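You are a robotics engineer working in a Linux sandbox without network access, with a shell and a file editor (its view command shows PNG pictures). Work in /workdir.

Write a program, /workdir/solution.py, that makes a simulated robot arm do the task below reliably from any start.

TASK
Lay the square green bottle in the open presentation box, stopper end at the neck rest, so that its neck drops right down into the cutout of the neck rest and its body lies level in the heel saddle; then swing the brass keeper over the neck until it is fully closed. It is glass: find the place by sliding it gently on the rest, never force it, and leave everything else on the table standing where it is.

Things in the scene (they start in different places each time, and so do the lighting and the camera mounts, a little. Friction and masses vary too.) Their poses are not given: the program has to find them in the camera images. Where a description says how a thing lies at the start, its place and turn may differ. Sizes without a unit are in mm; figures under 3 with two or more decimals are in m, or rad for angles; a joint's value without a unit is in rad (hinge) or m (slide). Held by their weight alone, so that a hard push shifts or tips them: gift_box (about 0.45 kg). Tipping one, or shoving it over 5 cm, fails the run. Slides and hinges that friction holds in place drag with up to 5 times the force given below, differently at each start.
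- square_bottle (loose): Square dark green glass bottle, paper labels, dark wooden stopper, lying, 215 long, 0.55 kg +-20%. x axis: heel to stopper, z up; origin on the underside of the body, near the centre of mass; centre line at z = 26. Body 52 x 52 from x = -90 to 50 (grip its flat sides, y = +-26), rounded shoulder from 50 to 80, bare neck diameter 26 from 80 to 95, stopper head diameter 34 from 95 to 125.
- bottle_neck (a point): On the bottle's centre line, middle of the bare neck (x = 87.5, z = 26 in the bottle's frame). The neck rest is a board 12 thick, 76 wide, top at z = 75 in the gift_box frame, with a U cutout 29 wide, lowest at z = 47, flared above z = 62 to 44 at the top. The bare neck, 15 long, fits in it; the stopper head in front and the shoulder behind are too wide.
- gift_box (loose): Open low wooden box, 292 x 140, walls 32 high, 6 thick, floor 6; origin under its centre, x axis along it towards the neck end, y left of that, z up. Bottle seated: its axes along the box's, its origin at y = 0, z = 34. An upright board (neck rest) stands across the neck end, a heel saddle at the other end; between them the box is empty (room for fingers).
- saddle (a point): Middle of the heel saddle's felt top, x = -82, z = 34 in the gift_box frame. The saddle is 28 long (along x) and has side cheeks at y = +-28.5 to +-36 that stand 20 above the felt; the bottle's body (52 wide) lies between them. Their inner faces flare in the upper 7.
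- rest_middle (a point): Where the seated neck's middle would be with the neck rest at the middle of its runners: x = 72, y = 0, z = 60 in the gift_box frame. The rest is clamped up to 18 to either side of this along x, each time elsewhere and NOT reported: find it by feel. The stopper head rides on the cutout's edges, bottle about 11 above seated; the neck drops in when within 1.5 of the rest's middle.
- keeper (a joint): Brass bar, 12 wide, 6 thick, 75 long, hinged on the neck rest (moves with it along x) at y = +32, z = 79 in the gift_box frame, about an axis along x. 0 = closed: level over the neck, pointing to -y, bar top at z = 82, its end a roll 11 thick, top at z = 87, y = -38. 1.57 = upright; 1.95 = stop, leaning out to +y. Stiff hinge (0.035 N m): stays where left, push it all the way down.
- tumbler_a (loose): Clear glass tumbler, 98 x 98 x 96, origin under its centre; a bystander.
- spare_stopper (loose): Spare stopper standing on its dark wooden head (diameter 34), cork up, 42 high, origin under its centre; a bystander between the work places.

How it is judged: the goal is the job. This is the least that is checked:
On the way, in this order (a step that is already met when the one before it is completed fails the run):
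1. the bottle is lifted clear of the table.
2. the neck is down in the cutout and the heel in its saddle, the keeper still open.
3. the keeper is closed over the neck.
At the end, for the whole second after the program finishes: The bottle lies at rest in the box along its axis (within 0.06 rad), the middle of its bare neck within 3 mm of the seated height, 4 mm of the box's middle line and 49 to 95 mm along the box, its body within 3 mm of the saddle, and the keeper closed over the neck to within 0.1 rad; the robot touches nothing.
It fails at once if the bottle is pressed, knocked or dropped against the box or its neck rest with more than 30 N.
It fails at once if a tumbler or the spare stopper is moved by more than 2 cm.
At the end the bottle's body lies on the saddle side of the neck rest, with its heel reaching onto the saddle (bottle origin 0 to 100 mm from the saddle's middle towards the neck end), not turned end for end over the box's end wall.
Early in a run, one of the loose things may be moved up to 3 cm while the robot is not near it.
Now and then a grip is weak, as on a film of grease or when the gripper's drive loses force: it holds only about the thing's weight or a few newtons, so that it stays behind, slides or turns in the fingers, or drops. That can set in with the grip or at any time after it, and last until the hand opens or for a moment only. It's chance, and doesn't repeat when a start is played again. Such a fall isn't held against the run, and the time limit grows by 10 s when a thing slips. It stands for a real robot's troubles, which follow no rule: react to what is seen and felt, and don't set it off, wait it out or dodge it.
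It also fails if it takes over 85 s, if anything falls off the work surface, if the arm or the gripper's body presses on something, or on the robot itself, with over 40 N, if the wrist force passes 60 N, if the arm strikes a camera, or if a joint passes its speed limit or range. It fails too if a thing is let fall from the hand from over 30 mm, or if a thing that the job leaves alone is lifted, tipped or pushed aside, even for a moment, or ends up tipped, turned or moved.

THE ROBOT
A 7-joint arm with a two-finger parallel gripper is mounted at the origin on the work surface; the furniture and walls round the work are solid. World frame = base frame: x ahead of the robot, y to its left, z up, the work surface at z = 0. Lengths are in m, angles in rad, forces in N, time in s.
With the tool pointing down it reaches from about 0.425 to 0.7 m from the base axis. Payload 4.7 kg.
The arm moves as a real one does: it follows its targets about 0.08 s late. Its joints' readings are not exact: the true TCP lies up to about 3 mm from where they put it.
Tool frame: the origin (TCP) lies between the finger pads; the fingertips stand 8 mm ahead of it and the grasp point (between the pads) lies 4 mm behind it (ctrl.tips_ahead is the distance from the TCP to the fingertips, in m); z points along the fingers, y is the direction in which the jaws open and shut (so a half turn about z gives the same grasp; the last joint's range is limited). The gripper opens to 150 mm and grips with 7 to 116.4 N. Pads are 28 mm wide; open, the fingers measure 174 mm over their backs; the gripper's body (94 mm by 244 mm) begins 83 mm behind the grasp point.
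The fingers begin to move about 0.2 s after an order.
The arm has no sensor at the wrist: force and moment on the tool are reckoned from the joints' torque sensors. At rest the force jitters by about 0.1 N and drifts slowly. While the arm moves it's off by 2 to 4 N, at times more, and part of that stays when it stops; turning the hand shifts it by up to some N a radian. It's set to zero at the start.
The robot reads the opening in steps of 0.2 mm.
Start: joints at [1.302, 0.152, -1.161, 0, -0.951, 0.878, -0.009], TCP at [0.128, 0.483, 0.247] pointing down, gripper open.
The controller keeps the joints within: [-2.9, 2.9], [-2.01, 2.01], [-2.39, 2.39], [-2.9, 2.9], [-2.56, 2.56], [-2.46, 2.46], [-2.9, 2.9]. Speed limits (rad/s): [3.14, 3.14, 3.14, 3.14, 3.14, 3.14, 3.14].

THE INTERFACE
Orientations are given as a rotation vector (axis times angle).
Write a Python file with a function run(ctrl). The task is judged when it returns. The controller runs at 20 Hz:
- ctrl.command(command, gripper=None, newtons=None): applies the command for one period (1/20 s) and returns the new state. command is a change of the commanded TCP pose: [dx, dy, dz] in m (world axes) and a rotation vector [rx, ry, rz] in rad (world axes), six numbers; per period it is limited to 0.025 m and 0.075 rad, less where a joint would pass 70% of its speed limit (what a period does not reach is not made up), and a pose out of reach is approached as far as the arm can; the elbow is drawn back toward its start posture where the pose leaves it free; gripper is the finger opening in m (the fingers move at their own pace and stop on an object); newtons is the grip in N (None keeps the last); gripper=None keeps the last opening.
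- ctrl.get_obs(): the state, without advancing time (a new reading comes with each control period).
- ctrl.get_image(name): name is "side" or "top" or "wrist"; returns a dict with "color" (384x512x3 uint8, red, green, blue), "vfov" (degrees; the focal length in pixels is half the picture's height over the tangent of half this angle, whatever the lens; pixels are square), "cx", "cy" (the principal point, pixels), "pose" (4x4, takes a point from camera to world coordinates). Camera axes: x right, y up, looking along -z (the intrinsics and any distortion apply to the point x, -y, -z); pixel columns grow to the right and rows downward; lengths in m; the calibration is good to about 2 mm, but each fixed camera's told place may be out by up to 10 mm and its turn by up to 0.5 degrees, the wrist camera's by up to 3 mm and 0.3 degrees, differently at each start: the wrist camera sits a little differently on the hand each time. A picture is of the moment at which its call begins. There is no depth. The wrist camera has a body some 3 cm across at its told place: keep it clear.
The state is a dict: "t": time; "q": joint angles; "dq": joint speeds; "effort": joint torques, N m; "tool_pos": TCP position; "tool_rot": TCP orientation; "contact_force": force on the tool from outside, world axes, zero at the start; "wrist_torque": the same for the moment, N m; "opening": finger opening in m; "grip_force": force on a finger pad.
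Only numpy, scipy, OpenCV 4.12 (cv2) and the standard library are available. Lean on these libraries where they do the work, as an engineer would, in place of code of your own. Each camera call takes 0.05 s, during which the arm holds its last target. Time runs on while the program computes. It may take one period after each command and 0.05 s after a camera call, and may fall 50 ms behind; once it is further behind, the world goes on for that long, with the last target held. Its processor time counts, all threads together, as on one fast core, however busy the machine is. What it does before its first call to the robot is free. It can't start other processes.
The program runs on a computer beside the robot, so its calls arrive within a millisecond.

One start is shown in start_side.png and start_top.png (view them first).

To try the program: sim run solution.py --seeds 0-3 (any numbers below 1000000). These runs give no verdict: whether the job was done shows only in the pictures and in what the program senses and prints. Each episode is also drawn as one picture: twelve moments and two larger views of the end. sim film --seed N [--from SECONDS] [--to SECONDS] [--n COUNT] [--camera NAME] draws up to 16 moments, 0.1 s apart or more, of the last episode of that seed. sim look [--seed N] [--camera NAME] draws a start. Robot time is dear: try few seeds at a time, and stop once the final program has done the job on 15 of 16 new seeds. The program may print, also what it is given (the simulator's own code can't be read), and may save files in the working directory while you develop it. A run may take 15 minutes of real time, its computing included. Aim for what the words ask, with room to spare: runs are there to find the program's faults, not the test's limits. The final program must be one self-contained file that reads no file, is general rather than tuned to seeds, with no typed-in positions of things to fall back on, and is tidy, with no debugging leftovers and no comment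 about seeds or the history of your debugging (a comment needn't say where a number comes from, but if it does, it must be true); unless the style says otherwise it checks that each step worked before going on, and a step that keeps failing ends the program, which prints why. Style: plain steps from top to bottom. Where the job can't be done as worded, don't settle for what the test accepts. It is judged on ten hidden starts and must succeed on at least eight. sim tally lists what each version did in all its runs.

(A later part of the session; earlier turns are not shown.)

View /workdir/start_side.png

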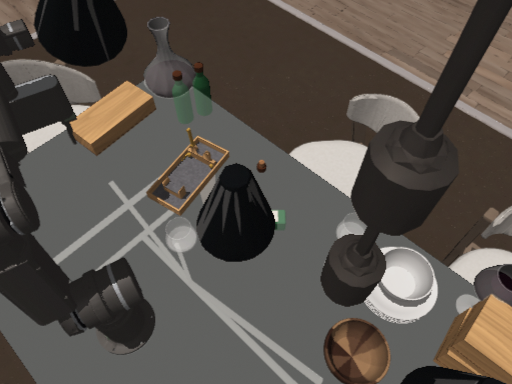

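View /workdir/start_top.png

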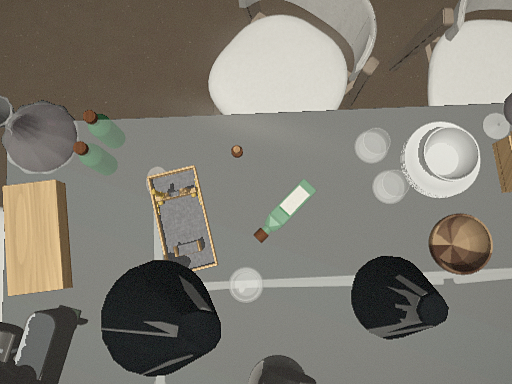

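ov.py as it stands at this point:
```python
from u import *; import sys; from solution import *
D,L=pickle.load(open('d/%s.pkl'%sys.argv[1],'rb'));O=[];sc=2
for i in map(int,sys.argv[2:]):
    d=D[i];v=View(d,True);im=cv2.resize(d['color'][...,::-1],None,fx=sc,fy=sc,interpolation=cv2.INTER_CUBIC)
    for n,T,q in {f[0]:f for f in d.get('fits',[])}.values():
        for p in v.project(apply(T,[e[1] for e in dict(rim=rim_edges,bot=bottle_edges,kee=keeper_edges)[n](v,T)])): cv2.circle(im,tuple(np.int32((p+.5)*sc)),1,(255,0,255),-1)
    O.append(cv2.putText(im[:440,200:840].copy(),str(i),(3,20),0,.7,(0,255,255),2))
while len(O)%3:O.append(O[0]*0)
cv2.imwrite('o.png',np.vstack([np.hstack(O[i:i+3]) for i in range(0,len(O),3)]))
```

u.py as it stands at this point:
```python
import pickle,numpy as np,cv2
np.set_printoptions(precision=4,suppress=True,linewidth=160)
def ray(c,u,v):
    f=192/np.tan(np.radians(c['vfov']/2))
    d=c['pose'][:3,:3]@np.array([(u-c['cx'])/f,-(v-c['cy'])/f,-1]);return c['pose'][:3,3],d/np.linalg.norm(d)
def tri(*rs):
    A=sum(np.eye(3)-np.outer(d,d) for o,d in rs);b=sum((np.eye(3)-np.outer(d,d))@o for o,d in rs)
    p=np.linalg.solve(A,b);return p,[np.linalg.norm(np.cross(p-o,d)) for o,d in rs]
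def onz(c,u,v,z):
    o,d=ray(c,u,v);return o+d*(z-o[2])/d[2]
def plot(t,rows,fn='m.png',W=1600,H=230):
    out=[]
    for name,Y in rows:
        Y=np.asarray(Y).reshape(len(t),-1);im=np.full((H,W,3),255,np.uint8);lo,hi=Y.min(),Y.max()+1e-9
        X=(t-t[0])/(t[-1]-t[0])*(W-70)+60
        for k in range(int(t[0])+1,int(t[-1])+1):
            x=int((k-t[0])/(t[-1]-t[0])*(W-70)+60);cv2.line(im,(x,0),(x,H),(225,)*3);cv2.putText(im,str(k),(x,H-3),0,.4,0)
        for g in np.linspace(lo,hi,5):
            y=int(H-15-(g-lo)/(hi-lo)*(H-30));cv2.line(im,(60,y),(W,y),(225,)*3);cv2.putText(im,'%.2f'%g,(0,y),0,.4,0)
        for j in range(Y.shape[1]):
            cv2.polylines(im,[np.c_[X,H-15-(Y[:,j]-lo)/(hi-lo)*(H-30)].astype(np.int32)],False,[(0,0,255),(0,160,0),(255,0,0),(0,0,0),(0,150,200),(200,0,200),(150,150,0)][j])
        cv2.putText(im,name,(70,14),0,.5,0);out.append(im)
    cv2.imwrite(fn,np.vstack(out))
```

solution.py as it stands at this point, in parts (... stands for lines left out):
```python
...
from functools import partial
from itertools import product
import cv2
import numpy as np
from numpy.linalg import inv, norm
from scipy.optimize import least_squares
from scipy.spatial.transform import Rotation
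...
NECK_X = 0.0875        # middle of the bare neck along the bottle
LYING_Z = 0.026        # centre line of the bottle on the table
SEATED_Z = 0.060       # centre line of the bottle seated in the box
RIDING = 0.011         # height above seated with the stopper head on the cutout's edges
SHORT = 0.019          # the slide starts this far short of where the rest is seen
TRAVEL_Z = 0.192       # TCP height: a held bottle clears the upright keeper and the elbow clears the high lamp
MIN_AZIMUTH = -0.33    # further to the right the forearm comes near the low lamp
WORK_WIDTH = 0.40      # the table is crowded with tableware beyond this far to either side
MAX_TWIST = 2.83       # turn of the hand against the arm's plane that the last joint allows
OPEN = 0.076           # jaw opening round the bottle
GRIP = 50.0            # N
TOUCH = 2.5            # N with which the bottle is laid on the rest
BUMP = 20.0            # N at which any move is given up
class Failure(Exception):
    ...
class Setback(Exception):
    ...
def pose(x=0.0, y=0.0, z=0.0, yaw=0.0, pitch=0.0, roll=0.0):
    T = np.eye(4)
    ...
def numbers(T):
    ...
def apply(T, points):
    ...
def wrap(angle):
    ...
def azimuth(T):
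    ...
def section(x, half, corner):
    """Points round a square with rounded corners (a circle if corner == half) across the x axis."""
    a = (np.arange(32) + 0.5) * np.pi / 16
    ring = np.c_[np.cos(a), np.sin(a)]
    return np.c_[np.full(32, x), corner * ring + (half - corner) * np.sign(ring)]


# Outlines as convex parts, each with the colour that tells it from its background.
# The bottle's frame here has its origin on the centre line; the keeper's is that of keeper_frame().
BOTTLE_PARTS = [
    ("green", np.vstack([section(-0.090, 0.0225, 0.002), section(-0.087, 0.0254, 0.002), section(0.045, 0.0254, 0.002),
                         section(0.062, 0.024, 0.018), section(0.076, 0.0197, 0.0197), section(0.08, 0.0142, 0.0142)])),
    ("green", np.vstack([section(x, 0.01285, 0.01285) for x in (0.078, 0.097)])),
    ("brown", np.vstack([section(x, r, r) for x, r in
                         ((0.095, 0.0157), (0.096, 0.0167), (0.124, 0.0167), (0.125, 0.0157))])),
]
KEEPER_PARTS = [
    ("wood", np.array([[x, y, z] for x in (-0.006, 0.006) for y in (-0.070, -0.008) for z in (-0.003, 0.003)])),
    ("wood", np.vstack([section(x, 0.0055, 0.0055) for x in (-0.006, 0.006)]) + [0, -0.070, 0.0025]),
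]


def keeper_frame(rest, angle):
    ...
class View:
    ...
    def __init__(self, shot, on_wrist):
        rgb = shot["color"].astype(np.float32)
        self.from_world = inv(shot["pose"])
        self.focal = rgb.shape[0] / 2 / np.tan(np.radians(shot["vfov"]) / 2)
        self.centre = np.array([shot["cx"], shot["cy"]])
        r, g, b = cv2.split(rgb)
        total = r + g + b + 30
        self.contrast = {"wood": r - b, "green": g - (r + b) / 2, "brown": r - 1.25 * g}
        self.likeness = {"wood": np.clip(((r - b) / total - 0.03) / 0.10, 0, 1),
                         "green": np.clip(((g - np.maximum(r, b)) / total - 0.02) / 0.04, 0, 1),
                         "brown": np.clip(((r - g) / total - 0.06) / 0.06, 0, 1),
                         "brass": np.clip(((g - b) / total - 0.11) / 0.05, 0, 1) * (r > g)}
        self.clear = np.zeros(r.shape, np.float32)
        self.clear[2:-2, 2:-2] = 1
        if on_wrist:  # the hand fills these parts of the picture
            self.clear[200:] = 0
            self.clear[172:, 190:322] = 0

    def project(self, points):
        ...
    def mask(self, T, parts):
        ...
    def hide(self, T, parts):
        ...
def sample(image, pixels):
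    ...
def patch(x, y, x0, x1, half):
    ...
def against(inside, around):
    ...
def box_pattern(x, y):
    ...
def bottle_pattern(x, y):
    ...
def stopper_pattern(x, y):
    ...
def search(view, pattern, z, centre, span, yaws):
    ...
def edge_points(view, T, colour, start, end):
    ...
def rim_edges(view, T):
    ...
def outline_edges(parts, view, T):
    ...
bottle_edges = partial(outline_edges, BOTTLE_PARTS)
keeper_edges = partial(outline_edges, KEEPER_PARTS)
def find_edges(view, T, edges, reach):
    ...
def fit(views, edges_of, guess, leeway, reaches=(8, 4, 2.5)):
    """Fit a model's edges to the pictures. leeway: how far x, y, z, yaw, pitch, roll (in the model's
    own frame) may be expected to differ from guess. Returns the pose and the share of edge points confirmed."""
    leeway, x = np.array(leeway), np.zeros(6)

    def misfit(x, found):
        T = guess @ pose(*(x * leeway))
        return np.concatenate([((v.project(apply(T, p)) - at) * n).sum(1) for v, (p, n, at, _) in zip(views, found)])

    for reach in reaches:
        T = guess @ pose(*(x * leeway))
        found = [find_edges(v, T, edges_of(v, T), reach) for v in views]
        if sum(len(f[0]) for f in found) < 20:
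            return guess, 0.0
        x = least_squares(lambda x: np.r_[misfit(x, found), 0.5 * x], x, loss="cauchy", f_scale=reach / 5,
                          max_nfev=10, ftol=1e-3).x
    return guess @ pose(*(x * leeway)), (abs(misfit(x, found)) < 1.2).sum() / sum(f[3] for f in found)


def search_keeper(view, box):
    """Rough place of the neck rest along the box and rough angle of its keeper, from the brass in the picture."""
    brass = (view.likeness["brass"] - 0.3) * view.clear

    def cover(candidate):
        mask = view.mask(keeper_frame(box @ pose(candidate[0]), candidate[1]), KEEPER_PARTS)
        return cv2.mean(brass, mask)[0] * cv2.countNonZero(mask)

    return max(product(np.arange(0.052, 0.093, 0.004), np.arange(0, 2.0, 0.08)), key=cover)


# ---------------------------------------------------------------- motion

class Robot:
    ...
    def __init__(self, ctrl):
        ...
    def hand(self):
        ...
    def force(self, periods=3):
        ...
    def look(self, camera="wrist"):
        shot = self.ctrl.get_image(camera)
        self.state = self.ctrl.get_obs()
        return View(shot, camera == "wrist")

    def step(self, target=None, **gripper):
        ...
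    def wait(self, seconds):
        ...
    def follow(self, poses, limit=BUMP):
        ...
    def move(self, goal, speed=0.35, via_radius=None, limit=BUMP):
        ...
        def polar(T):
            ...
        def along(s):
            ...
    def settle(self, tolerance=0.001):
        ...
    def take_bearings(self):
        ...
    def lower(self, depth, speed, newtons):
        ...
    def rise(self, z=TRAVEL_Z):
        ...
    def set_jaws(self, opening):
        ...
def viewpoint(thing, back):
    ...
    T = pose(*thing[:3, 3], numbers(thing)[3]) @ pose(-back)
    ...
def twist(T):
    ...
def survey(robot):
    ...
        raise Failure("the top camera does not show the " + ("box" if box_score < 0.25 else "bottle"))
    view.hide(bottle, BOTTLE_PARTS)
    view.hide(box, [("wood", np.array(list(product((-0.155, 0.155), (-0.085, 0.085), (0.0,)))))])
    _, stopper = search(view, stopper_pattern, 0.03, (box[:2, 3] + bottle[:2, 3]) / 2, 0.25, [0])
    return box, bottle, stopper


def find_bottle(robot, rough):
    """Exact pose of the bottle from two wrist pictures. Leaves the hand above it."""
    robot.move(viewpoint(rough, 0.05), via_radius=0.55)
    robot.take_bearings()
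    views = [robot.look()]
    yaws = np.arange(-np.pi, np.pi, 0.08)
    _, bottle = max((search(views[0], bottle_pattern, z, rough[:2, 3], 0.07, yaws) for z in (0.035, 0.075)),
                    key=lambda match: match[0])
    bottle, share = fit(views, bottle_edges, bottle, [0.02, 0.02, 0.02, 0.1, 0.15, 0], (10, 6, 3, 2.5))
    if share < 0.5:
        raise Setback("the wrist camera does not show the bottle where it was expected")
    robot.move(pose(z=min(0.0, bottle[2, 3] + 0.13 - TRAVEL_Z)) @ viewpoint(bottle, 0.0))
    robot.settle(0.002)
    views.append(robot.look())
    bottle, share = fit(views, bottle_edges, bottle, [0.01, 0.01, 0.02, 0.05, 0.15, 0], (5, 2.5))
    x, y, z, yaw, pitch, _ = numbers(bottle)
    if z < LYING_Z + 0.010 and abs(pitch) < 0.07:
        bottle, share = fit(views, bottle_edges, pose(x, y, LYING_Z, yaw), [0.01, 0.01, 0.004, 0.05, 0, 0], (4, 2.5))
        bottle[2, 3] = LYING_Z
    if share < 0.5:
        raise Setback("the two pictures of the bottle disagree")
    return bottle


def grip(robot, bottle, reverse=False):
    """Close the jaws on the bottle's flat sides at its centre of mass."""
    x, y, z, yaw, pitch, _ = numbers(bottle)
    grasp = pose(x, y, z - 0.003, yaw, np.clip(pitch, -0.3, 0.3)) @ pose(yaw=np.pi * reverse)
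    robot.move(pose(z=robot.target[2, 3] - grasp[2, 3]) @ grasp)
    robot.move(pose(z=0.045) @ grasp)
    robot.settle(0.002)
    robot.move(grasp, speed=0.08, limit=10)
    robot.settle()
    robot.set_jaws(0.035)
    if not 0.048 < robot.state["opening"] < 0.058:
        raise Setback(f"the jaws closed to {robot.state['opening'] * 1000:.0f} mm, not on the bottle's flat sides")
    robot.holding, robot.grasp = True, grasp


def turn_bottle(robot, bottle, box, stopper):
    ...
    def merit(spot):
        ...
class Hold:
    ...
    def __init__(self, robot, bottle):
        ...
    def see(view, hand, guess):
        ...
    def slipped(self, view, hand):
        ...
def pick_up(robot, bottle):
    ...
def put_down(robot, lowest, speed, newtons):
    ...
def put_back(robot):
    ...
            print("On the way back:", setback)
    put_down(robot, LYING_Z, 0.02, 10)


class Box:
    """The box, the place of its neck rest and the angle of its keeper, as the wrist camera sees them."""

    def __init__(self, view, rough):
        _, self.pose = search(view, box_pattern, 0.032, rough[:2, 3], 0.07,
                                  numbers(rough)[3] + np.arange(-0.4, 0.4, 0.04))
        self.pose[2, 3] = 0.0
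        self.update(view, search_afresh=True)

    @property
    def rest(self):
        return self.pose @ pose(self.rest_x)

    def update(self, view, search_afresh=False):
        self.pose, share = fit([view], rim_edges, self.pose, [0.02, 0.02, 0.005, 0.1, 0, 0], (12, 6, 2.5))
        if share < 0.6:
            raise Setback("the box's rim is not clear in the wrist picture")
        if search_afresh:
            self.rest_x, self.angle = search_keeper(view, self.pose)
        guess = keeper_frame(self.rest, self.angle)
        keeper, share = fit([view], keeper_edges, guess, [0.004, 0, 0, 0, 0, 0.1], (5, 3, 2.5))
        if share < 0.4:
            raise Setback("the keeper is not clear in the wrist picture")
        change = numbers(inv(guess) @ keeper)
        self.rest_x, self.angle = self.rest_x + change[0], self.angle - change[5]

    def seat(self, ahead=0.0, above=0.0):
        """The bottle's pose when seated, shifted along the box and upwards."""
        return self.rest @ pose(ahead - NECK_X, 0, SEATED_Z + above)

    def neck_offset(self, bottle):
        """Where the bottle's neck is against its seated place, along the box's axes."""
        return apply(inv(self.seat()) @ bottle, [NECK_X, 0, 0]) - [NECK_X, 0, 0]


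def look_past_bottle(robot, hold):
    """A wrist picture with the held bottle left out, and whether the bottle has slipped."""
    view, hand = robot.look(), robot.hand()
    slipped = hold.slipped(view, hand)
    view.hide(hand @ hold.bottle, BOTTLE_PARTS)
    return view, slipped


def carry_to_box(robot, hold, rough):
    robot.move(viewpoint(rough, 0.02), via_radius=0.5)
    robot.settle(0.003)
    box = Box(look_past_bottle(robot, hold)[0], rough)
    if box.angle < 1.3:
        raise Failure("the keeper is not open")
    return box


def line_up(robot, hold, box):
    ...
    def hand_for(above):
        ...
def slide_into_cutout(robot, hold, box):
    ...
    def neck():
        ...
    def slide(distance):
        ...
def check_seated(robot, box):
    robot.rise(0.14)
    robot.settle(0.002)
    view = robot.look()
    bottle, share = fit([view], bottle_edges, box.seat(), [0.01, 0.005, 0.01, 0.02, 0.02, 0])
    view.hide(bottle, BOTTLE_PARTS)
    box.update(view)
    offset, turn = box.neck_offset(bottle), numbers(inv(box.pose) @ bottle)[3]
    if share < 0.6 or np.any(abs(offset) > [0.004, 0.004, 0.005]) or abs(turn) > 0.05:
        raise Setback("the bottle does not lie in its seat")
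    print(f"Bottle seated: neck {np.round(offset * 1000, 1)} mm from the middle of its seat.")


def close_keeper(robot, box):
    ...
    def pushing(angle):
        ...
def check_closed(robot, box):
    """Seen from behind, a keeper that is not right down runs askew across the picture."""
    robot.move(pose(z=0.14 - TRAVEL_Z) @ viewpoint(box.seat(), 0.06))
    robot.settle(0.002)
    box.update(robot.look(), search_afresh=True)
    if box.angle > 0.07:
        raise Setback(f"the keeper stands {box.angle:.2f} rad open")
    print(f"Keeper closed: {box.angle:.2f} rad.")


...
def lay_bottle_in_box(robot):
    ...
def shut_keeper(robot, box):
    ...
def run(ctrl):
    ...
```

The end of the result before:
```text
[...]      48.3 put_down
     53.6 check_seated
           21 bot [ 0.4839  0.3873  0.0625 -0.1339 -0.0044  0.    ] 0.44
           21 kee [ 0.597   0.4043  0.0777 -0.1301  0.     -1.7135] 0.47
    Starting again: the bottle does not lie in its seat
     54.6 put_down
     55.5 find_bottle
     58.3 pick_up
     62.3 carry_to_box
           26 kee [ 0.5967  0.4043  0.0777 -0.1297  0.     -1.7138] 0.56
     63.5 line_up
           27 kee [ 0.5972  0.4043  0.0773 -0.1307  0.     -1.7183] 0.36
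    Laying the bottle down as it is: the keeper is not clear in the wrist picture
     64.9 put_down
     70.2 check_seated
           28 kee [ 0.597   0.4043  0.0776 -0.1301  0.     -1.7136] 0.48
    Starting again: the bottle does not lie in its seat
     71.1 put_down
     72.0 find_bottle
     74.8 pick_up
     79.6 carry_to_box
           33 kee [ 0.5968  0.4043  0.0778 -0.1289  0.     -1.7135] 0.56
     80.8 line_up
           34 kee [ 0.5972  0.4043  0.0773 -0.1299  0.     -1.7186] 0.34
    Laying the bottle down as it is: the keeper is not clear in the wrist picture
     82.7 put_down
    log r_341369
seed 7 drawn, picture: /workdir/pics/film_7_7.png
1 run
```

```bash
cd /workdir; python3 ov.py r_346225 1 2 5 6 11 ; cp o.png m.png; python3 ov.py r_341369 5 6 7 8 9 21; python3 -c "
from u import *
D,L=pickle.load(open('d/r_346225.pkl','rb'))
from solution import *
for i in range(1,12):
  for f in D[i].get('fits',[]):print(i,f[0],numbers(f[1]),f[2],D[i]['obs']['tool_pos'])
"
```

View /workdir/m.png

View /workdir/o.png

```text
1 bot [ 0.5296  0.2587  0.0249 -2.7389  0.0406  0.    ] 1.0 [0.5862 0.2824 0.195 ]
2 bot [ 0.5293  0.2585  0.0247 -2.7386  0.0486  0.    ] 0.6 [0.5299 0.2589 0.1565]
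2 bot [ 0.5304  0.259   0.026  -2.741   0.      0.    ] 0.5909090909090909 [0.5299 0.2589 0.1565]
3 bot [ 0.5388  0.2698  0.0242 -2.2072  0.0472  0.    ] 1.0 [0.561  0.2982 0.1928]
4 bot [ 0.5391  0.2704  0.0241 -2.2085  0.023  -0.0001] 1.0 [0.5401 0.2686 0.1545]
4 bot [ 0.5392  0.2705  0.026  -2.2087  0.      0.    ] 1.0 [0.5401 0.2686 0.1545]
5 bot [ 0.5385  0.2711  0.0247 -2.207   0.      0.    ] 0.9813084112149533 [0.5394 0.2707 0.0229]
5 bot [ 0.5385  0.2713  0.0268 -2.2069  0.0179  0.    ] 0.9345794392523364 [0.5394 0.2707 0.0229]
6 bot [ 0.5396  0.2718  0.0457 -2.207   0.026  -0.0006] 0.9345794392523364 [0.539  0.2705 0.0412]
7 bot [ 0.538   0.2703  0.0248 -2.2077  0.043   0.    ] 1.0 [0.5724 0.3106 0.1925]
8 bot [ 0.5384  0.2709  0.0245 -2.208   0.0206 -0.    ] 1.0 [0.5368 0.2718 0.1544]
8 bot [ 0.5384  0.271   0.026  -2.2077  0.      0.    ] 1.0 [0.5368 0.2718 0.1544]
9 bot [ 0.5369  0.2725  0.025  -2.2041  0.      0.    ] 0.9724770642201835 [0.5385 0.2728 0.0225]
9 bot [ 0.537   0.2725  0.0258 -2.2041  0.0075  0.    ] 0.963302752293578 [0.5385 0.2728 0.0225]
10 bot [ 0.5353  0.2723  0.0438 -2.2027  0.0045 -0.0037] 0.963302752293578 [0.5357 0.272  0.0406]
11 bot [ 0.5454 -0.1077  0.1971 -0.267   0.0109 -0.0025] 0.8165137614678899 [ 0.5449 -0.1066  0.1922]
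11 rim [ 0.5583 -0.1083 -0.002  -0.2375  0.      0.    ] 0.9591836734693877 [ 0.5449 -0.1066  0.1922]
11 kee [ 0.6475 -0.097   0.077  -0.2375  0.     -1.44  ] 0.0 [ 0.5449 -0.1066  0.1922]
```

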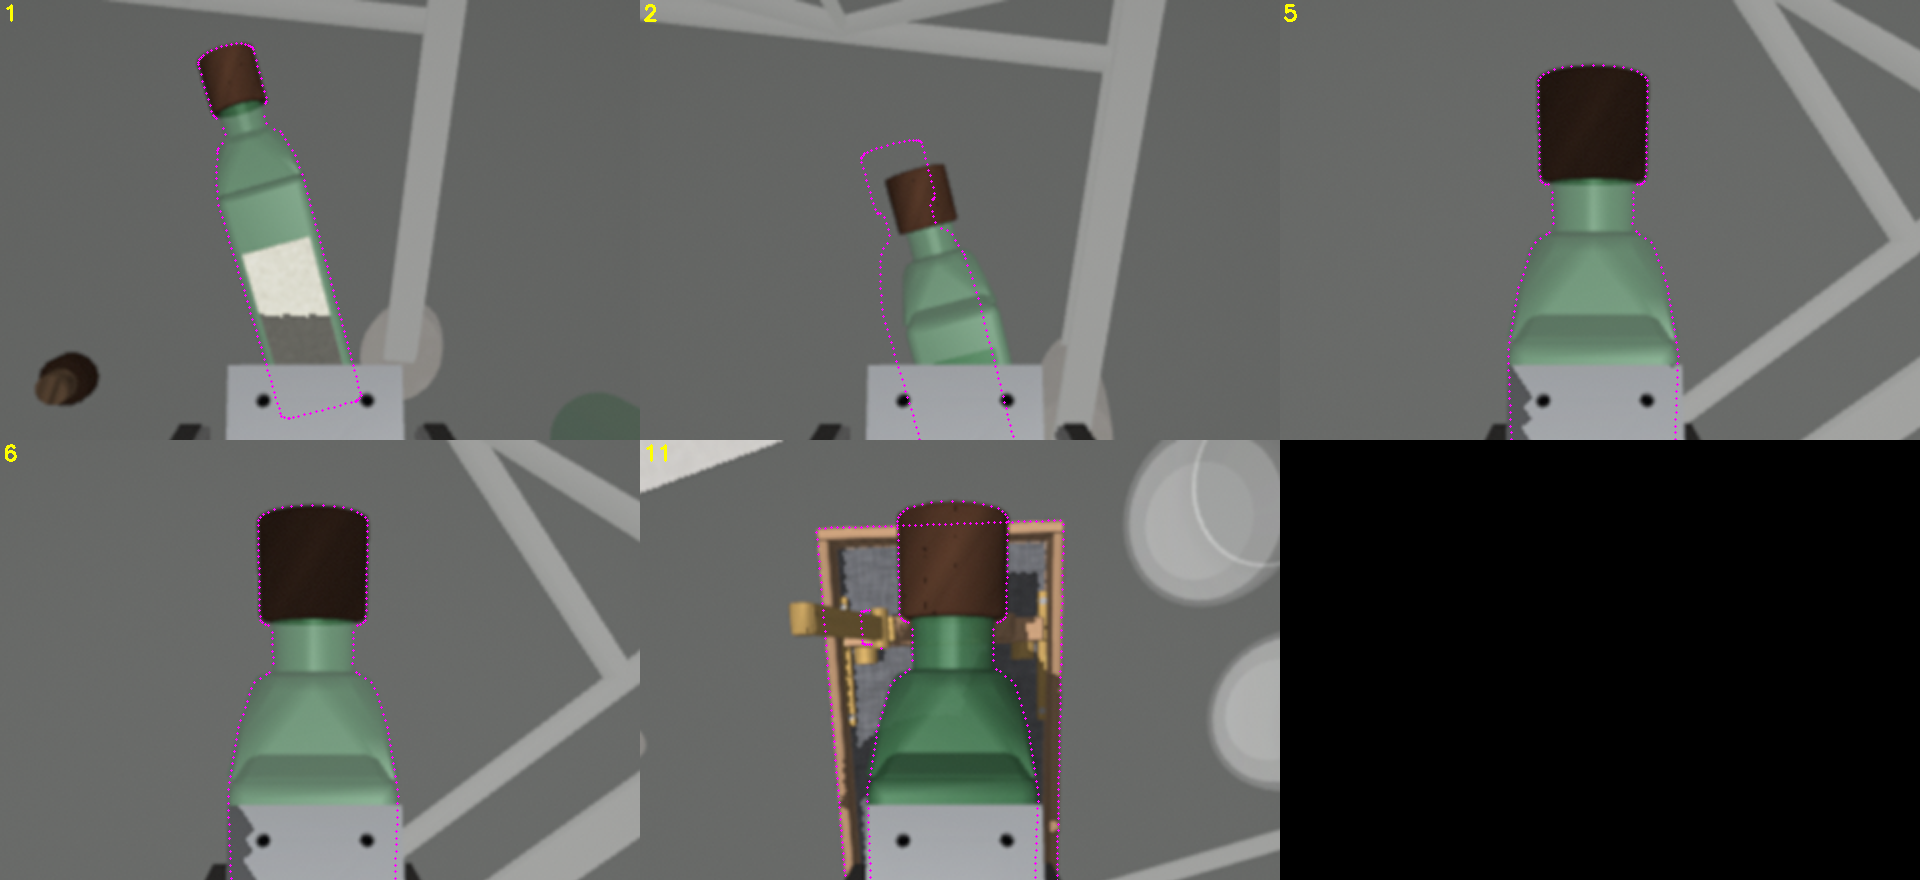

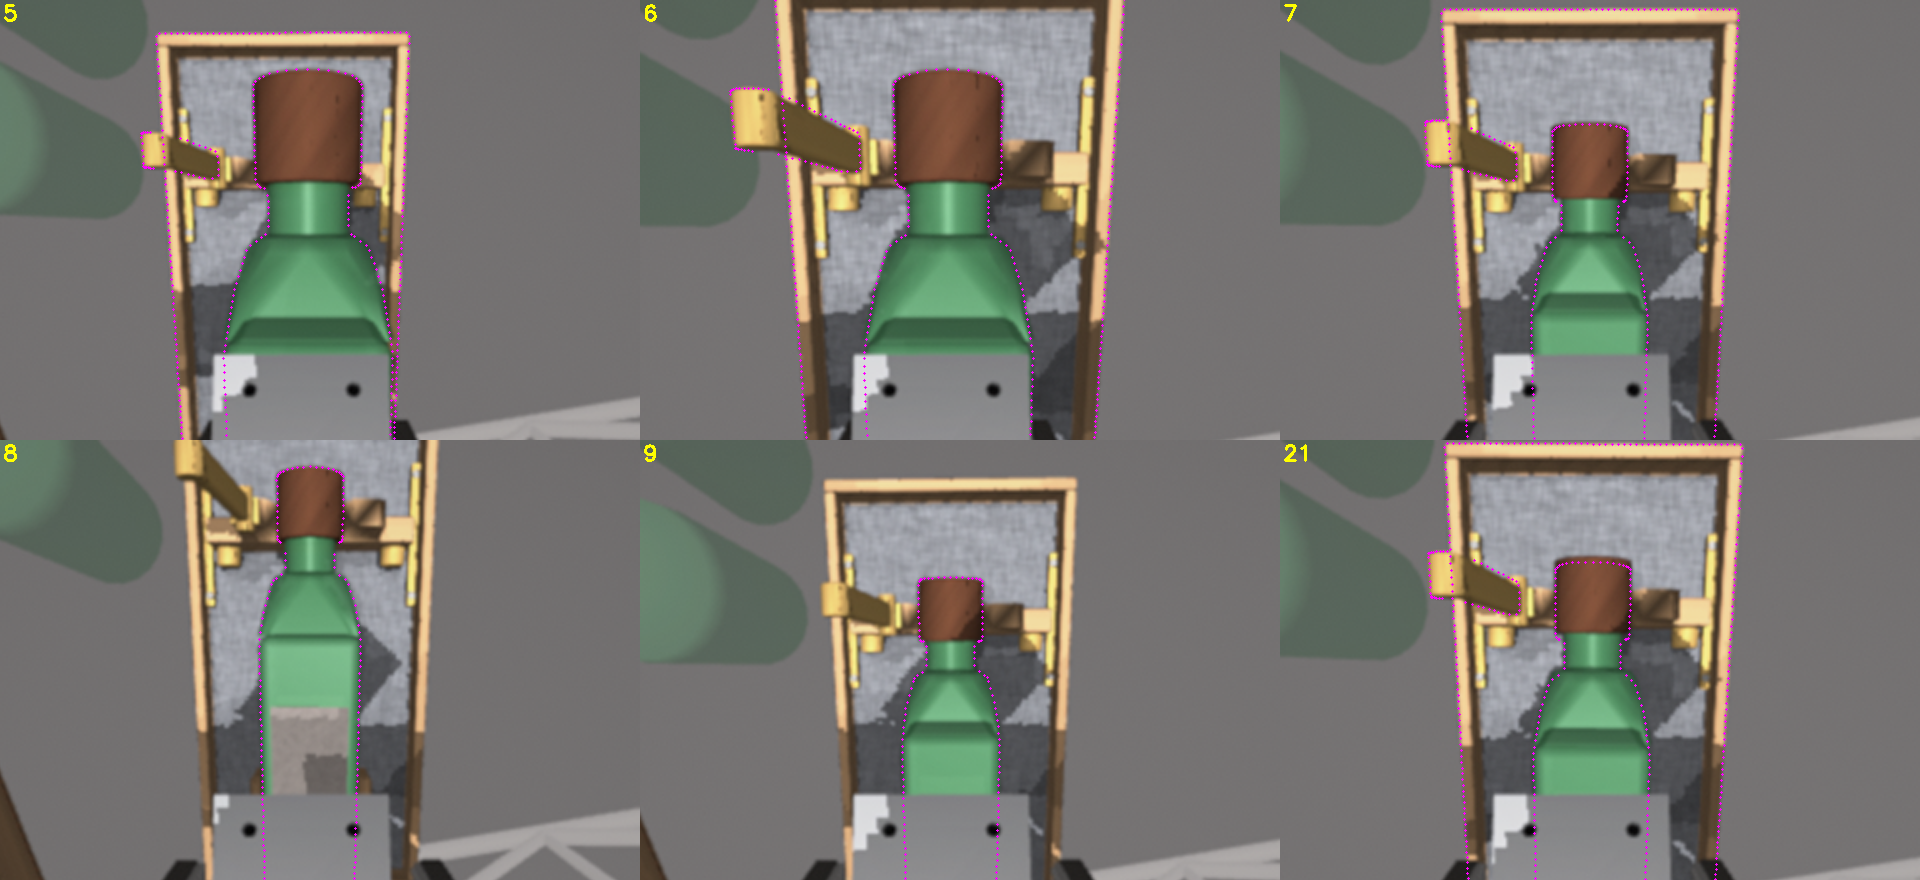

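```bash
cd /workdir; cat > t8.py <<'E'
from u import *; from solution import *
O=[]
for f,i in (('r_346225',11),('r_341369',5),('r_307136',5),('r_307136',10)):
    d=pickle.load(open(f'd/{f}.pkl','rb'))[0][i];v=View(d,True);T=[x[1] for x in d['fits'] if x[0]=='rim'][0]
    r,g,b=cv2.split(d['color'].astype(np.float32)+4)
    u=np.log(r/g);w=np.log(g/b)
    px=v.project(apply(T,[[.143,y,.032] for y in np.linspace(-.06,.06,30)]+[[x,y,.032] for x in np.linspace(0,.14,20) for y in(-.067,.067)]))[None]
    u0,w0=np.median(sample(u,px)),np.median(sample(w,px));print(u0,w0,d['color'][20,100])
    c=int(v.project(apply(T,[.07,0,0]))[0])
    x=lambda m:cv2.cvtColor(np.uint8(np.clip(m,0,1)*255),cv2.COLOR_GRAY2BGR)
    ims=[d['color'][...,::-1],x(v.likeness['brass']),x((w-w0)*2+.2),x((u-u0)*3+.5),x(((w-w0)-1.5*(u-u0))*2)]
    O.append(np.hstack([cv2.resize(m[20:170,c-95:c+95],None,fx=2,fy=2) for m in ims]))
cv2.imwrite('m.png',np.vstack(O))
E
python3 t8.py
```

View /workdir/m.png

```text
0.22816639 0.25086382 [207 205 202]
0.12783948 0.30274963 [112 109 109]
0.17967758 0.30659539 [114 117 117]
0.17801744 0.3085508 [117 119 119]
```

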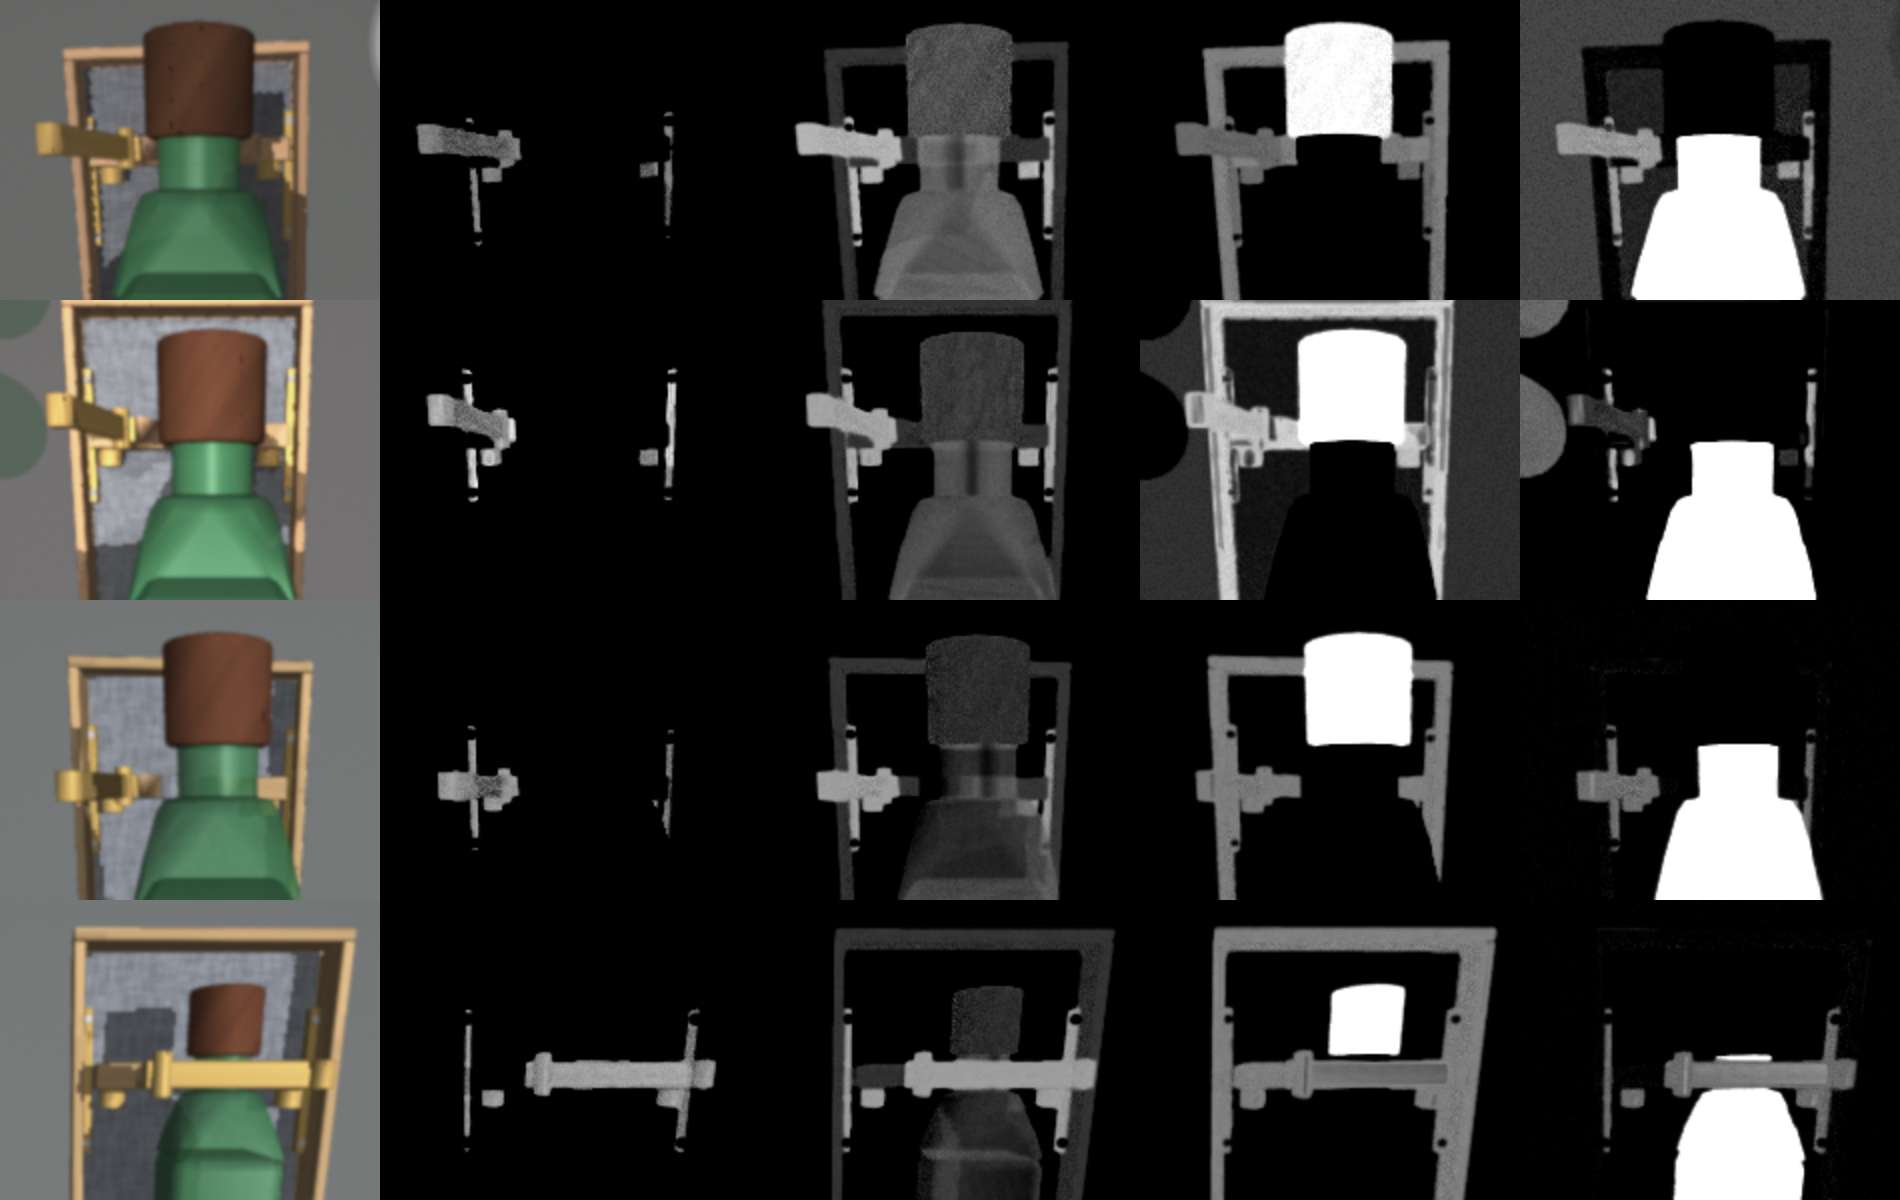

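```bash
cd /workdir; python3 - <<'E'
exec(open('ed.py').read())
rep('''"brown": r - 1.25 * g}''','''"brown": r - 1.25 * g,
                         "brass": 100 * np.log((g + 4) / (b + 4))}''')
rep(''', 0, 1),
                         "brass": np.clip(((g - b) / total - 0.11) / 0.05, 0, 1) * (r > g)}''',", 0, 1)}")
rep('("wood", np.array([[x, y, z]','("brass", np.array([[x, y, z]')
rep('("wood", np.vstack([section(x, 0.0055','("brass", np.vstack([section(x, 0.0055')
rep('''    brass = (view.likeness["brass"] - 0.3) * view.clear
''','''    rim = view.project(apply(box, [list(product(np.linspace(0.02, 0.14, 20), (-0.067, 0.067), (0.032,)))]))
    wood = np.median(sample(view.contrast["brass"], rim))
    brass = np.clip(view.contrast["brass"] - wood - 17, -10, 10) * view.likeness["wood"].round() - 0 
''')
rep('''    brass = np.clip(view.contrast["brass"] - wood - 17, -10, 10) * view.likeness["wood"].round() - 0 
''','''    brass = np.clip(view.contrast["brass"] - wood - 17, -10, 10)
    brass = np.where(view.likeness["wood"] > 0.5, brass, -10) * view.clear
''')
# fit: share is that of the worst picture
rep('''    return guess @ pose(*(x * leeway)), (abs(misfit(x, found)) < 1.2).sum() / sum(f[3] for f in found)''',
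'''    shares = [(abs(m) < 1.2).sum() / max(f[3], 1) for m, f in zip(misfit(x, found), found)]
    return guess @ pose(*(x * leeway)), min(shares)''')
rep('''        return np.concatenate([((v.project(apply(T, p)) - at) * n).sum(1) for v, (p, n, at, _) in zip(views, found)])''',
'''        return [((v.project(apply(T, p)) - at) * n).sum(1) for v, (p, n, at, _) in zip(views, found)]''')
rep('''least_squares(lambda x: np.r_[misfit(x, found), 0.5 * x], x, loss="cauchy", f_scale=reach / 5,
                          max_nfev=10''','''least_squares(lambda x: np.concatenate(misfit(x, found) + [0.5 * x]), x, loss="cauchy",
                          f_scale=reach / 5, max_nfev=10''')
rep('''Returns the pose and the share of edge points confirmed."""''','''Returns the pose and the share of edge points
    confirmed in the worst picture."""''')
rep('''        shot = self.ctrl.get_image(camera)
        self.state = self.ctrl.get_obs()
        return View(shot, camera == "wrist")''','''        """Take a picture; hand() then gives the pose in which it was taken."""
        self.state = self.ctrl.get_obs()
        return View(self.ctrl.get_image(camera), camera == "wrist")''')
between("def find_bottle","def grip",'''def spot_bottle(view, rough):
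    """Pose of the bottle, lying anyhow near rough, in one wrist picture."""
    matches = [search(view, bottle_pattern, z, rough[:2, 3], 0.07, np.arange(-np.pi, np.pi, 0.08))
               for z in (0.035, 0.075)]
    bottle = max(matches, key=lambda match: match[0])[1]
    bottle, share = fit([view], bottle_edges, bottle, [0.02, 0.02, 0.02, 0.1, 0.15, 0], (10, 6, 3, 2.5))
    if share < 0.5:
        raise Setback("the wrist camera does not show the bottle where it was expected")
    return bottle


def find_bottle(robot, rough):
    """Exact pose of the bottle from two wrist pictures that agree. Leaves the hand above it."""
    for _ in range(3):
        robot.move(viewpoint(rough, 0.05), via_radius=0.55)
        robot.take_bearings()
        views = [robot.look()]
        rough = spot_bottle(views[0], rough)
        robot.move(pose(z=min(0.0, rough[2, 3] + 0.13 - TRAVEL_Z)) @ viewpoint(rough, 0.0))
        robot.settle(0.002)
        views.append(robot.look())
        bottle, share = fit(views, bottle_edges, rough, [0.01, 0.01, 0.02, 0.05, 0.15, 0], (5, 2.5))
        x, y, z, yaw, pitch, _ = numbers(bottle)
        if z < LYING_Z + 0.010 and abs(pitch) < 0.07:  # flat on the table
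            bottle, share = fit(views, bottle_edges, pose(x, y, z, yaw), [0.01, 0.01, 0.004, 0.05, 0, 0], (4, 2.5))
            bottle[2, 3] = LYING_Z
        if share > 0.55:
            return bottle
    raise Setback("the pictures of the bottle disagree")


''')
rep('''    robot.move(pose(z=0.045) @ grasp)
    robot.settle(0.002)
''','''    robot.move(pose(z=0.05) @ grasp, limit=12)
    robot.settle(0.002)
    seen, share = fit([robot.look()], bottle_edges, bottle, [0.005, 0.005, 0.01, 0.02, 0.02, 0])
    if share < 0.5 or norm(seen[:2, 3] - bottle[:2, 3]) > 0.005:
        raise Setback("the bottle has moved")
''')
between("    def __init__(self, view, rough):","    def seat(",'''    def __init__(self, view, rough):
        self.pose = rough
        self.find_rim(view, afresh=True)
        if not self.find_keeper(view, afresh=True):
            raise Setback("the keeper is not clear in the wrist picture")

    @property
    def rest(self):
        return self.pose @ pose(self.rest_x)

    def find_rim(self, view, afresh=False):
        guess = self.pose
        if afresh:
            yaws = numbers(guess)[3] + np.arange(-0.4, 0.4, 0.04)
            guess = pose(z=-0.032) @ search(view, box_pattern, 0.032, guess[:2, 3], 0.07, yaws)[1]
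        seen, share = fit([view], rim_edges, guess, [0.02, 0.02, 0.005, 0.1, 0, 0], (12, 6, 2.5))
        if share > 0.6:
            self.pose = seen
        elif afresh:
            raise Setback("the box's rim is not clear in the wrist picture")
        else:
            self.find_rim(view, afresh=True)

    def find_keeper(self, view, afresh=False):
        rest_x, angle = search_keeper(view, self.pose) if afresh else (self.rest_x, self.angle)
        guess = keeper_frame(self.pose @ pose(rest_x), angle)
        seen, share = fit([view], keeper_edges, guess, [0.004, 0, 0, 0, 0, 0.1], (5, 3, 2.5))
        if share > 0.35:
            change = numbers(inv(guess) @ seen)
            self.rest_x, self.angle = rest_x + change[0], angle - change[5]
        return share > 0.35

    def update(self, view):
        self.find_rim(view)
        self.find_keeper(view)

''')
rep('''    box.update(robot.look(), search_afresh=True)
''','''    view = robot.look()
    box.find_rim(view)
    if not box.find_keeper(view, afresh=True):
        raise Setback("the keeper is not clear in the wrist picture")
''')
save()
E
cat > t9.py <<'E'
from u import *; import solution as S; from solution import *; import sys
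f0=fit
def f1(v,e,*a,**k):
    T,q=f0(v,e,*a,**k)
    if e is keeper_edges: print('%.2f'%q,end=' ')
    return T,q
S.fit=f1
for f in sys.argv[1:]:
  D=pickle.load(open(f'd/{f}.pkl','rb'))[0];n=0
  for i,d in enumerate(D):
    F={x[0]:x[1] for x in d.get('fits',[])}
    if 'rim' in F and n<7:
        n+=1;v=View(d,True)
        if 'bot' in F:v.hide(F['bot'],BOTTLE_PARTS)
        try:b=Box(v,F['rim']);print(f,i,numbers(b.pose)[:4],'%.4f %.3f'%(b.rest_x,b.angle),numbers(b.rest)[:2])
        except Exception as e:print(f,i,e)
E
python3 t9.py r_346225 r_341369 r_307136
```

```text
0.78 r_346225 11 [ 0.5583 -0.1083 -0.002  -0.2376] 0.0882 1.857 [ 0.6441 -0.1291]
0.78 r_346225 16 [ 0.5582 -0.1084 -0.0016 -0.2373] 0.0883 1.856 [ 0.6441 -0.1291]
0.75 r_346225 21 [ 0.5583 -0.1083 -0.0017 -0.2379] 0.0884 1.856 [ 0.6441 -0.1292]
0.69 r_341369 5 [ 0.5214  0.3819 -0.0013 -0.1305] 0.0720 1.715 [0.5928 0.3726]
0.48 r_341369 6 [ 0.5135  0.383  -0.0017 -0.131 ] 0.0804 1.699 [0.5932 0.3725]
0.67 r_341369 7 [ 0.5176  0.3825 -0.0014 -0.131 ] 0.0761 1.715 [0.5931 0.3725]
0.69 r_341369 12 [ 0.5213  0.3819 -0.0012 -0.1296] 0.0721 1.716 [0.5927 0.3726]
0.45 r_341369 13 [ 0.5174  0.3825 -0.0016 -0.1309] 0.0766 1.693 [0.5933 0.3725]
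0.65 r_341369 14 [ 0.5178  0.3824 -0.0014 -0.1306] 0.0758 1.716 [0.593  0.3725]
0.69 r_341369 19 [ 0.5212  0.3818 -0.0012 -0.1289] 0.0720 1.715 [0.5927 0.3725]
0.00 r_307136 5 the keeper is not clear in the wrist picture
0.77 r_307136 6 [ 0.468  -0.1423 -0.0036  0.0497] 0.0753 1.690 [ 0.5432 -0.1385]
0.67 r_307136 7 [ 0.4641 -0.1426 -0.0035  0.0506] 0.0792 1.691 [ 0.5432 -0.1386]
0.67 r_307136 8 [ 0.4601 -0.1429 -0.0035  0.0504] 0.0833 1.693 [ 0.5432 -0.1387]
0.60 r_307136 9 [ 0.4681 -0.1421 -0.0034  0.0501] 0.0751 1.686 [ 0.5432 -0.1384]
0.77 r_307136 10 [ 0.4681 -0.1424 -0.0039  0.0496] 0.0750 0.066 [ 0.543  -0.1387]
```

```bash
cd /workdir; cat > t10.py <<'E'
from u import *; from solution import *
O=[]
for f,i in (('r_307136',5),('r_307136',10),('r_341369',6),('r_307136',8)):
    d=pickle.load(open(f'd/{f}.pkl','rb'))[0][i];v=View(d,True);F={x[0]:x[1] for x in d['fits']}
    if 'bot' in F:v.hide(F['bot'],BOTTLE_PARTS)
    c=search_keeper(v,F['rim']);print(c)
    T,q=fit([v],keeper_edges,keeper_frame(F['rim']@pose(c[0]),c[1]),[0.004, 0, 0, 0, 0, 0.1], (5, 3, 2.5))
    p,n,at,vis=find_edges(v,T,keeper_edges(v,T),3);print(q,len(p),vis)
    m=v.project(apply(T,[0,-.035,0])).astype(int);x0,y0=m[0]-65,m[1]-40;sc=7
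    im=cv2.cvtColor(np.uint8(np.clip(v.contrast['brass']*3+30,0,255)*(.5+.5*v.clear)),cv2.COLOR_GRAY2BGR)
    im=cv2.resize(im[y0:y0+80,x0:x0+130],None,fx=sc,fy=sc,interpolation=cv2.INTER_CUBIC)
    for a in v.project(apply(T,[e[1] for e in keeper_edges(v,T)])):cv2.circle(im,np.int32((a-[x0,y0]+.5)*sc),2,(0,0,255),-1)
    for a in at:cv2.circle(im,np.int32((a-[x0,y0]+.5)*sc),2,(0,255,0),-1)
    O.append(im)
cv2.imwrite('m.png',np.vstack([np.hstack(O[:2]),np.hstack(O[2:])]))
E
python3 t10.py
```

View /workdir/m.png

```text
(np.float64(0.07599999999999998), np.float64(1.6))
0.0 17 29
(np.float64(0.07599999999999998), np.float64(0.0))
0.7846153846153846 51 65
(np.float64(0.07199999999999998), np.float64(1.68))
0.48333333333333334 46 60
(np.float64(0.07599999999999998), np.float64(1.68))
0.6716417910447762 51 67
```

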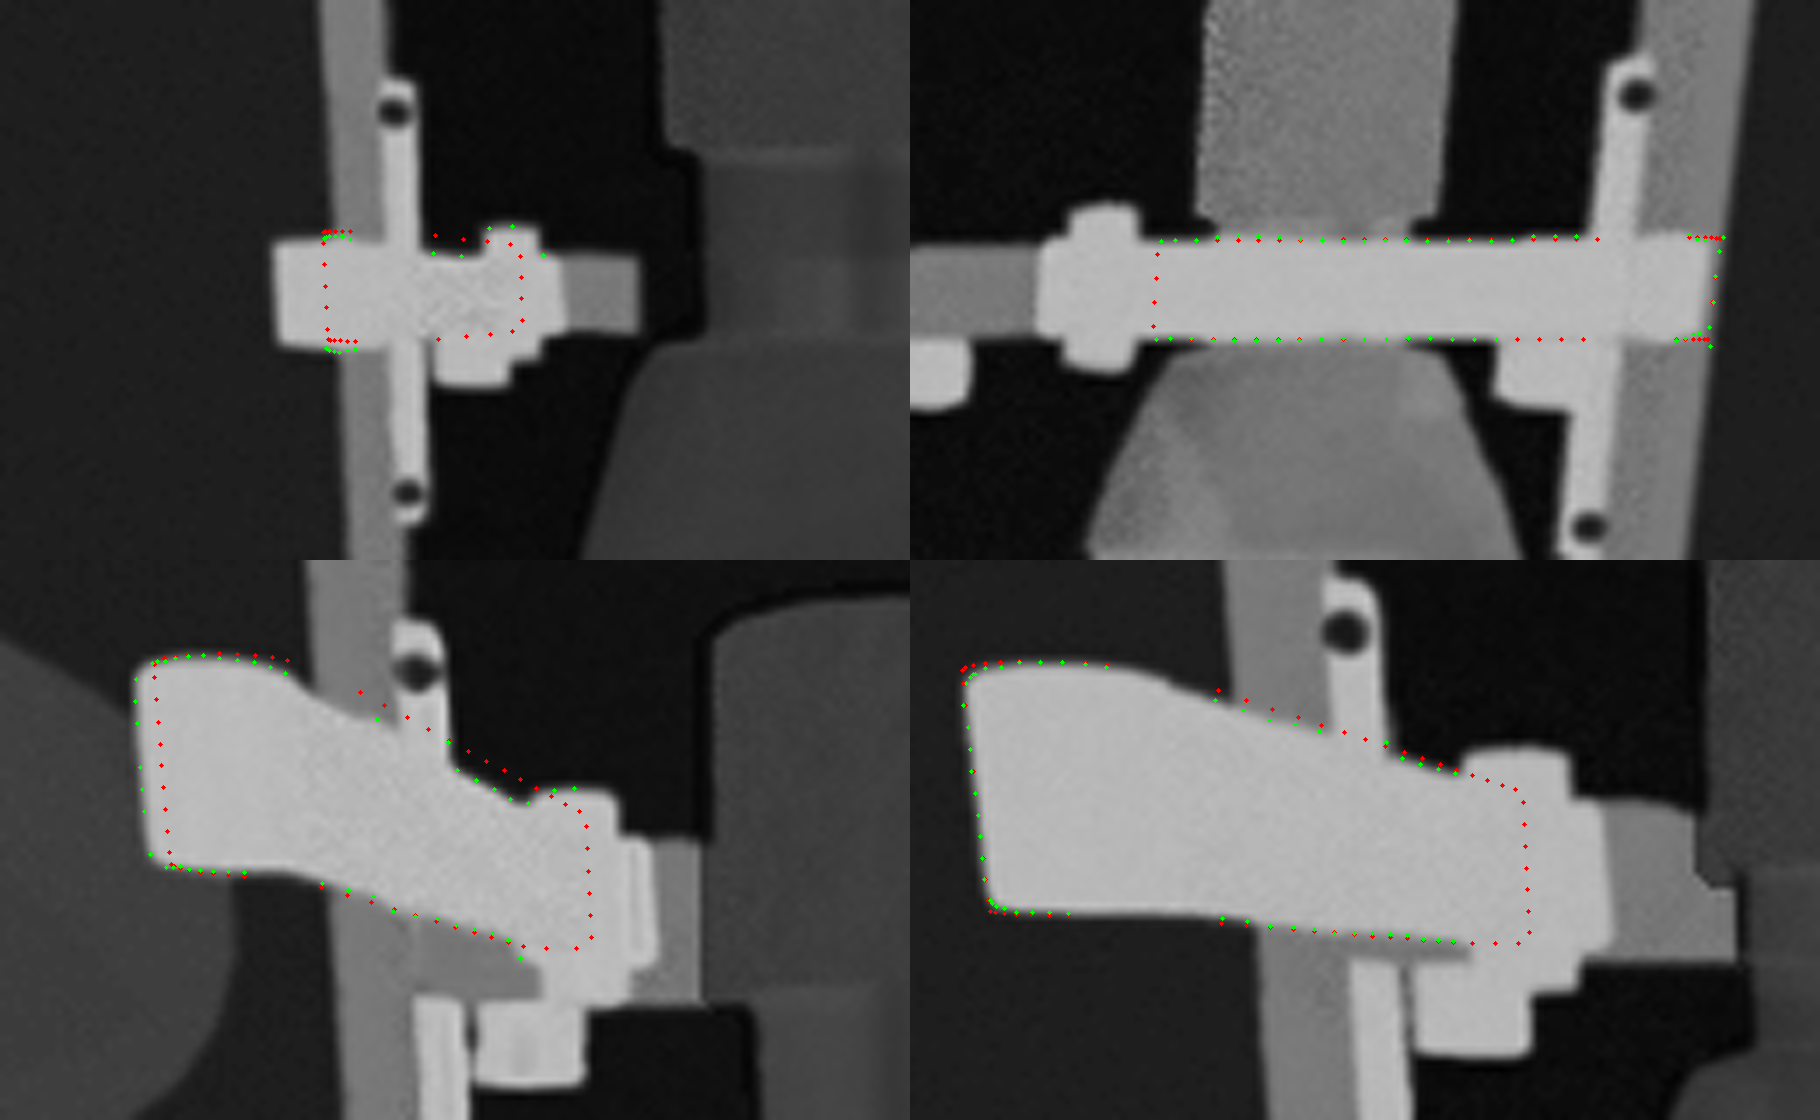

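```bash
cd /workdir; python3 - <<'E'
exec(open('ed.py').read())
rep('''    return max(product(np.arange(0.052, 0.093, 0.004), np.arange(0, 2.0, 0.08)), key=cover)''',
'''    x, angle = max(product(np.arange(0.044, 0.101, 0.004), np.arange(0, 2.0, 0.08)), key=cover)
    return max(product(x + np.arange(-3, 4) * 0.001, angle + np.arange(-6, 9) * 0.02), key=cover)''')
rep("[0.004, 0, 0, 0, 0, 0.1], (5, 3, 2.5))","[0.004, 0, 0, 0, 0, 0.1], (7, 4, 2.5))")
rep("for f in found) < 20","for f in found) < 12")
rep("for y in (-0.070, -0.008)","for y in (-0.070, -0.012)")
rep("viewpoint(rough, 0.02), via","viewpoint(rough, 0.0), via")
save()
E
python3 t9.py r_346225 r_341369 r_307136
cat > hk.py <<'E'
_cc=check_closed
def check_closed(robot,box):
    try:_cc(robot,box)
    finally:
        for y in (-.09,.0,.09):
            robot.move(pose(z=.13)@box.seat(above=-SEATED_Z)@pose(y=y));robot.settle();v=robot.look();box.find_rim(v);box.find_keeper(v,True);print(y,box.angle,box.rest_x)
E
python3 mkdbg.py 0 hk.py; sim run dbg.py --seeds 7
```

```text
0.80 r_346225 11 [ 0.5583 -0.1083 -0.002  -0.2376] 0.0883 1.857 [ 0.6441 -0.1291]
0.79 r_346225 16 [ 0.5582 -0.1084 -0.0016 -0.2373] 0.0883 1.856 [ 0.6441 -0.1291]
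0.82 r_346225 21 [ 0.5583 -0.1083 -0.0017 -0.2379] 0.0883 1.856 [ 0.644  -0.1291]
0.69 r_341369 5 [ 0.5214  0.3819 -0.0013 -0.1305] 0.0720 1.715 [0.5928 0.3726]
0.61 r_341369 6 [ 0.5135  0.383  -0.0017 -0.131 ] 0.0806 1.719 [0.5934 0.3725]
0.64 r_341369 7 [ 0.5176  0.3825 -0.0014 -0.131 ] 0.0762 1.715 [0.5932 0.3725]
0.67 r_341369 12 [ 0.5213  0.3819 -0.0012 -0.1296] 0.0721 1.716 [0.5927 0.3726]
0.55 r_341369 13 [ 0.5174  0.3825 -0.0016 -0.1309] 0.0768 1.720 [0.5935 0.3725]
0.66 r_341369 14 [ 0.5178  0.3824 -0.0014 -0.1306] 0.0760 1.715 [0.5932 0.3725]
0.69 r_341369 19 [ 0.5212  0.3818 -0.0012 -0.1289] 0.0721 1.715 [0.5928 0.3725]
0.69 r_307136 5 [ 0.4683 -0.1419 -0.0036  0.0509] 0.0750 1.685 [ 0.5433 -0.1381]
0.74 r_307136 6 [ 0.468  -0.1423 -0.0036  0.0497] 0.0753 1.690 [ 0.5432 -0.1385]
0.69 r_307136 7 [ 0.4641 -0.1426 -0.0035  0.0506] 0.0793 1.691 [ 0.5432 -0.1386]
0.68 r_307136 8 [ 0.4601 -0.1429 -0.0035  0.0504] 0.0832 1.693 [ 0.5432 -0.1387]
0.65 r_307136 9 [ 0.4681 -0.1421 -0.0034  0.0501] 0.0751 1.686 [ 0.5431 -0.1384]
0.79 r_307136 10 [ 0.4681 -0.1424 -0.0039  0.0496] 0.0750 0.068 [ 0.543  -0.1387]
seed 7: ran (47.55 s, 1.45 s of it while the program computed)
  peaks (forces smoothed over 0.04 s; joint_speed as a share of its limit): {'wrist_N': 11.6, 'joint_speed': 0.38}
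  printed:
      0.1 survey
      0.3 find_bottle
      5.5 pick_up
    Starting again: the bottle slipped as it was lifted
      9.1 put_down
     11.6 find_bottle
     14.5 pick_up
     19.5 carry_to_box
           11 kee [ 0.5967  0.4043  0.0777 -0.131   0.     -1.7184] 0.68
     22.3 line_up
           12 kee [ 0.5978  0.4042  0.0773 -0.1309  0.     -1.7197] 0.56
     25.4 slide_into_cutout
     31.7 check_seated
           13 kee [ 0.5969  0.4043  0.0776 -0.1302  0.     -1.718 ] 0.56
    Bottle seated: neck [ 1.4 -0.9 -2.8] mm from the middle of its seat.
     32.7 close_keeper
     39.6 check_closed
    Keeper closed: -0.06 rad.
    -0.09 0.03597861392952459 0.07143819339416686
    0.0 -0.0491789532330536 0.07122897854496453
    0.09 0.0038242448678966826 0.07147092385639926
    log r_341369
seed 7 drawn, picture: /workdir/pics/film_8_7.png
1 run
```

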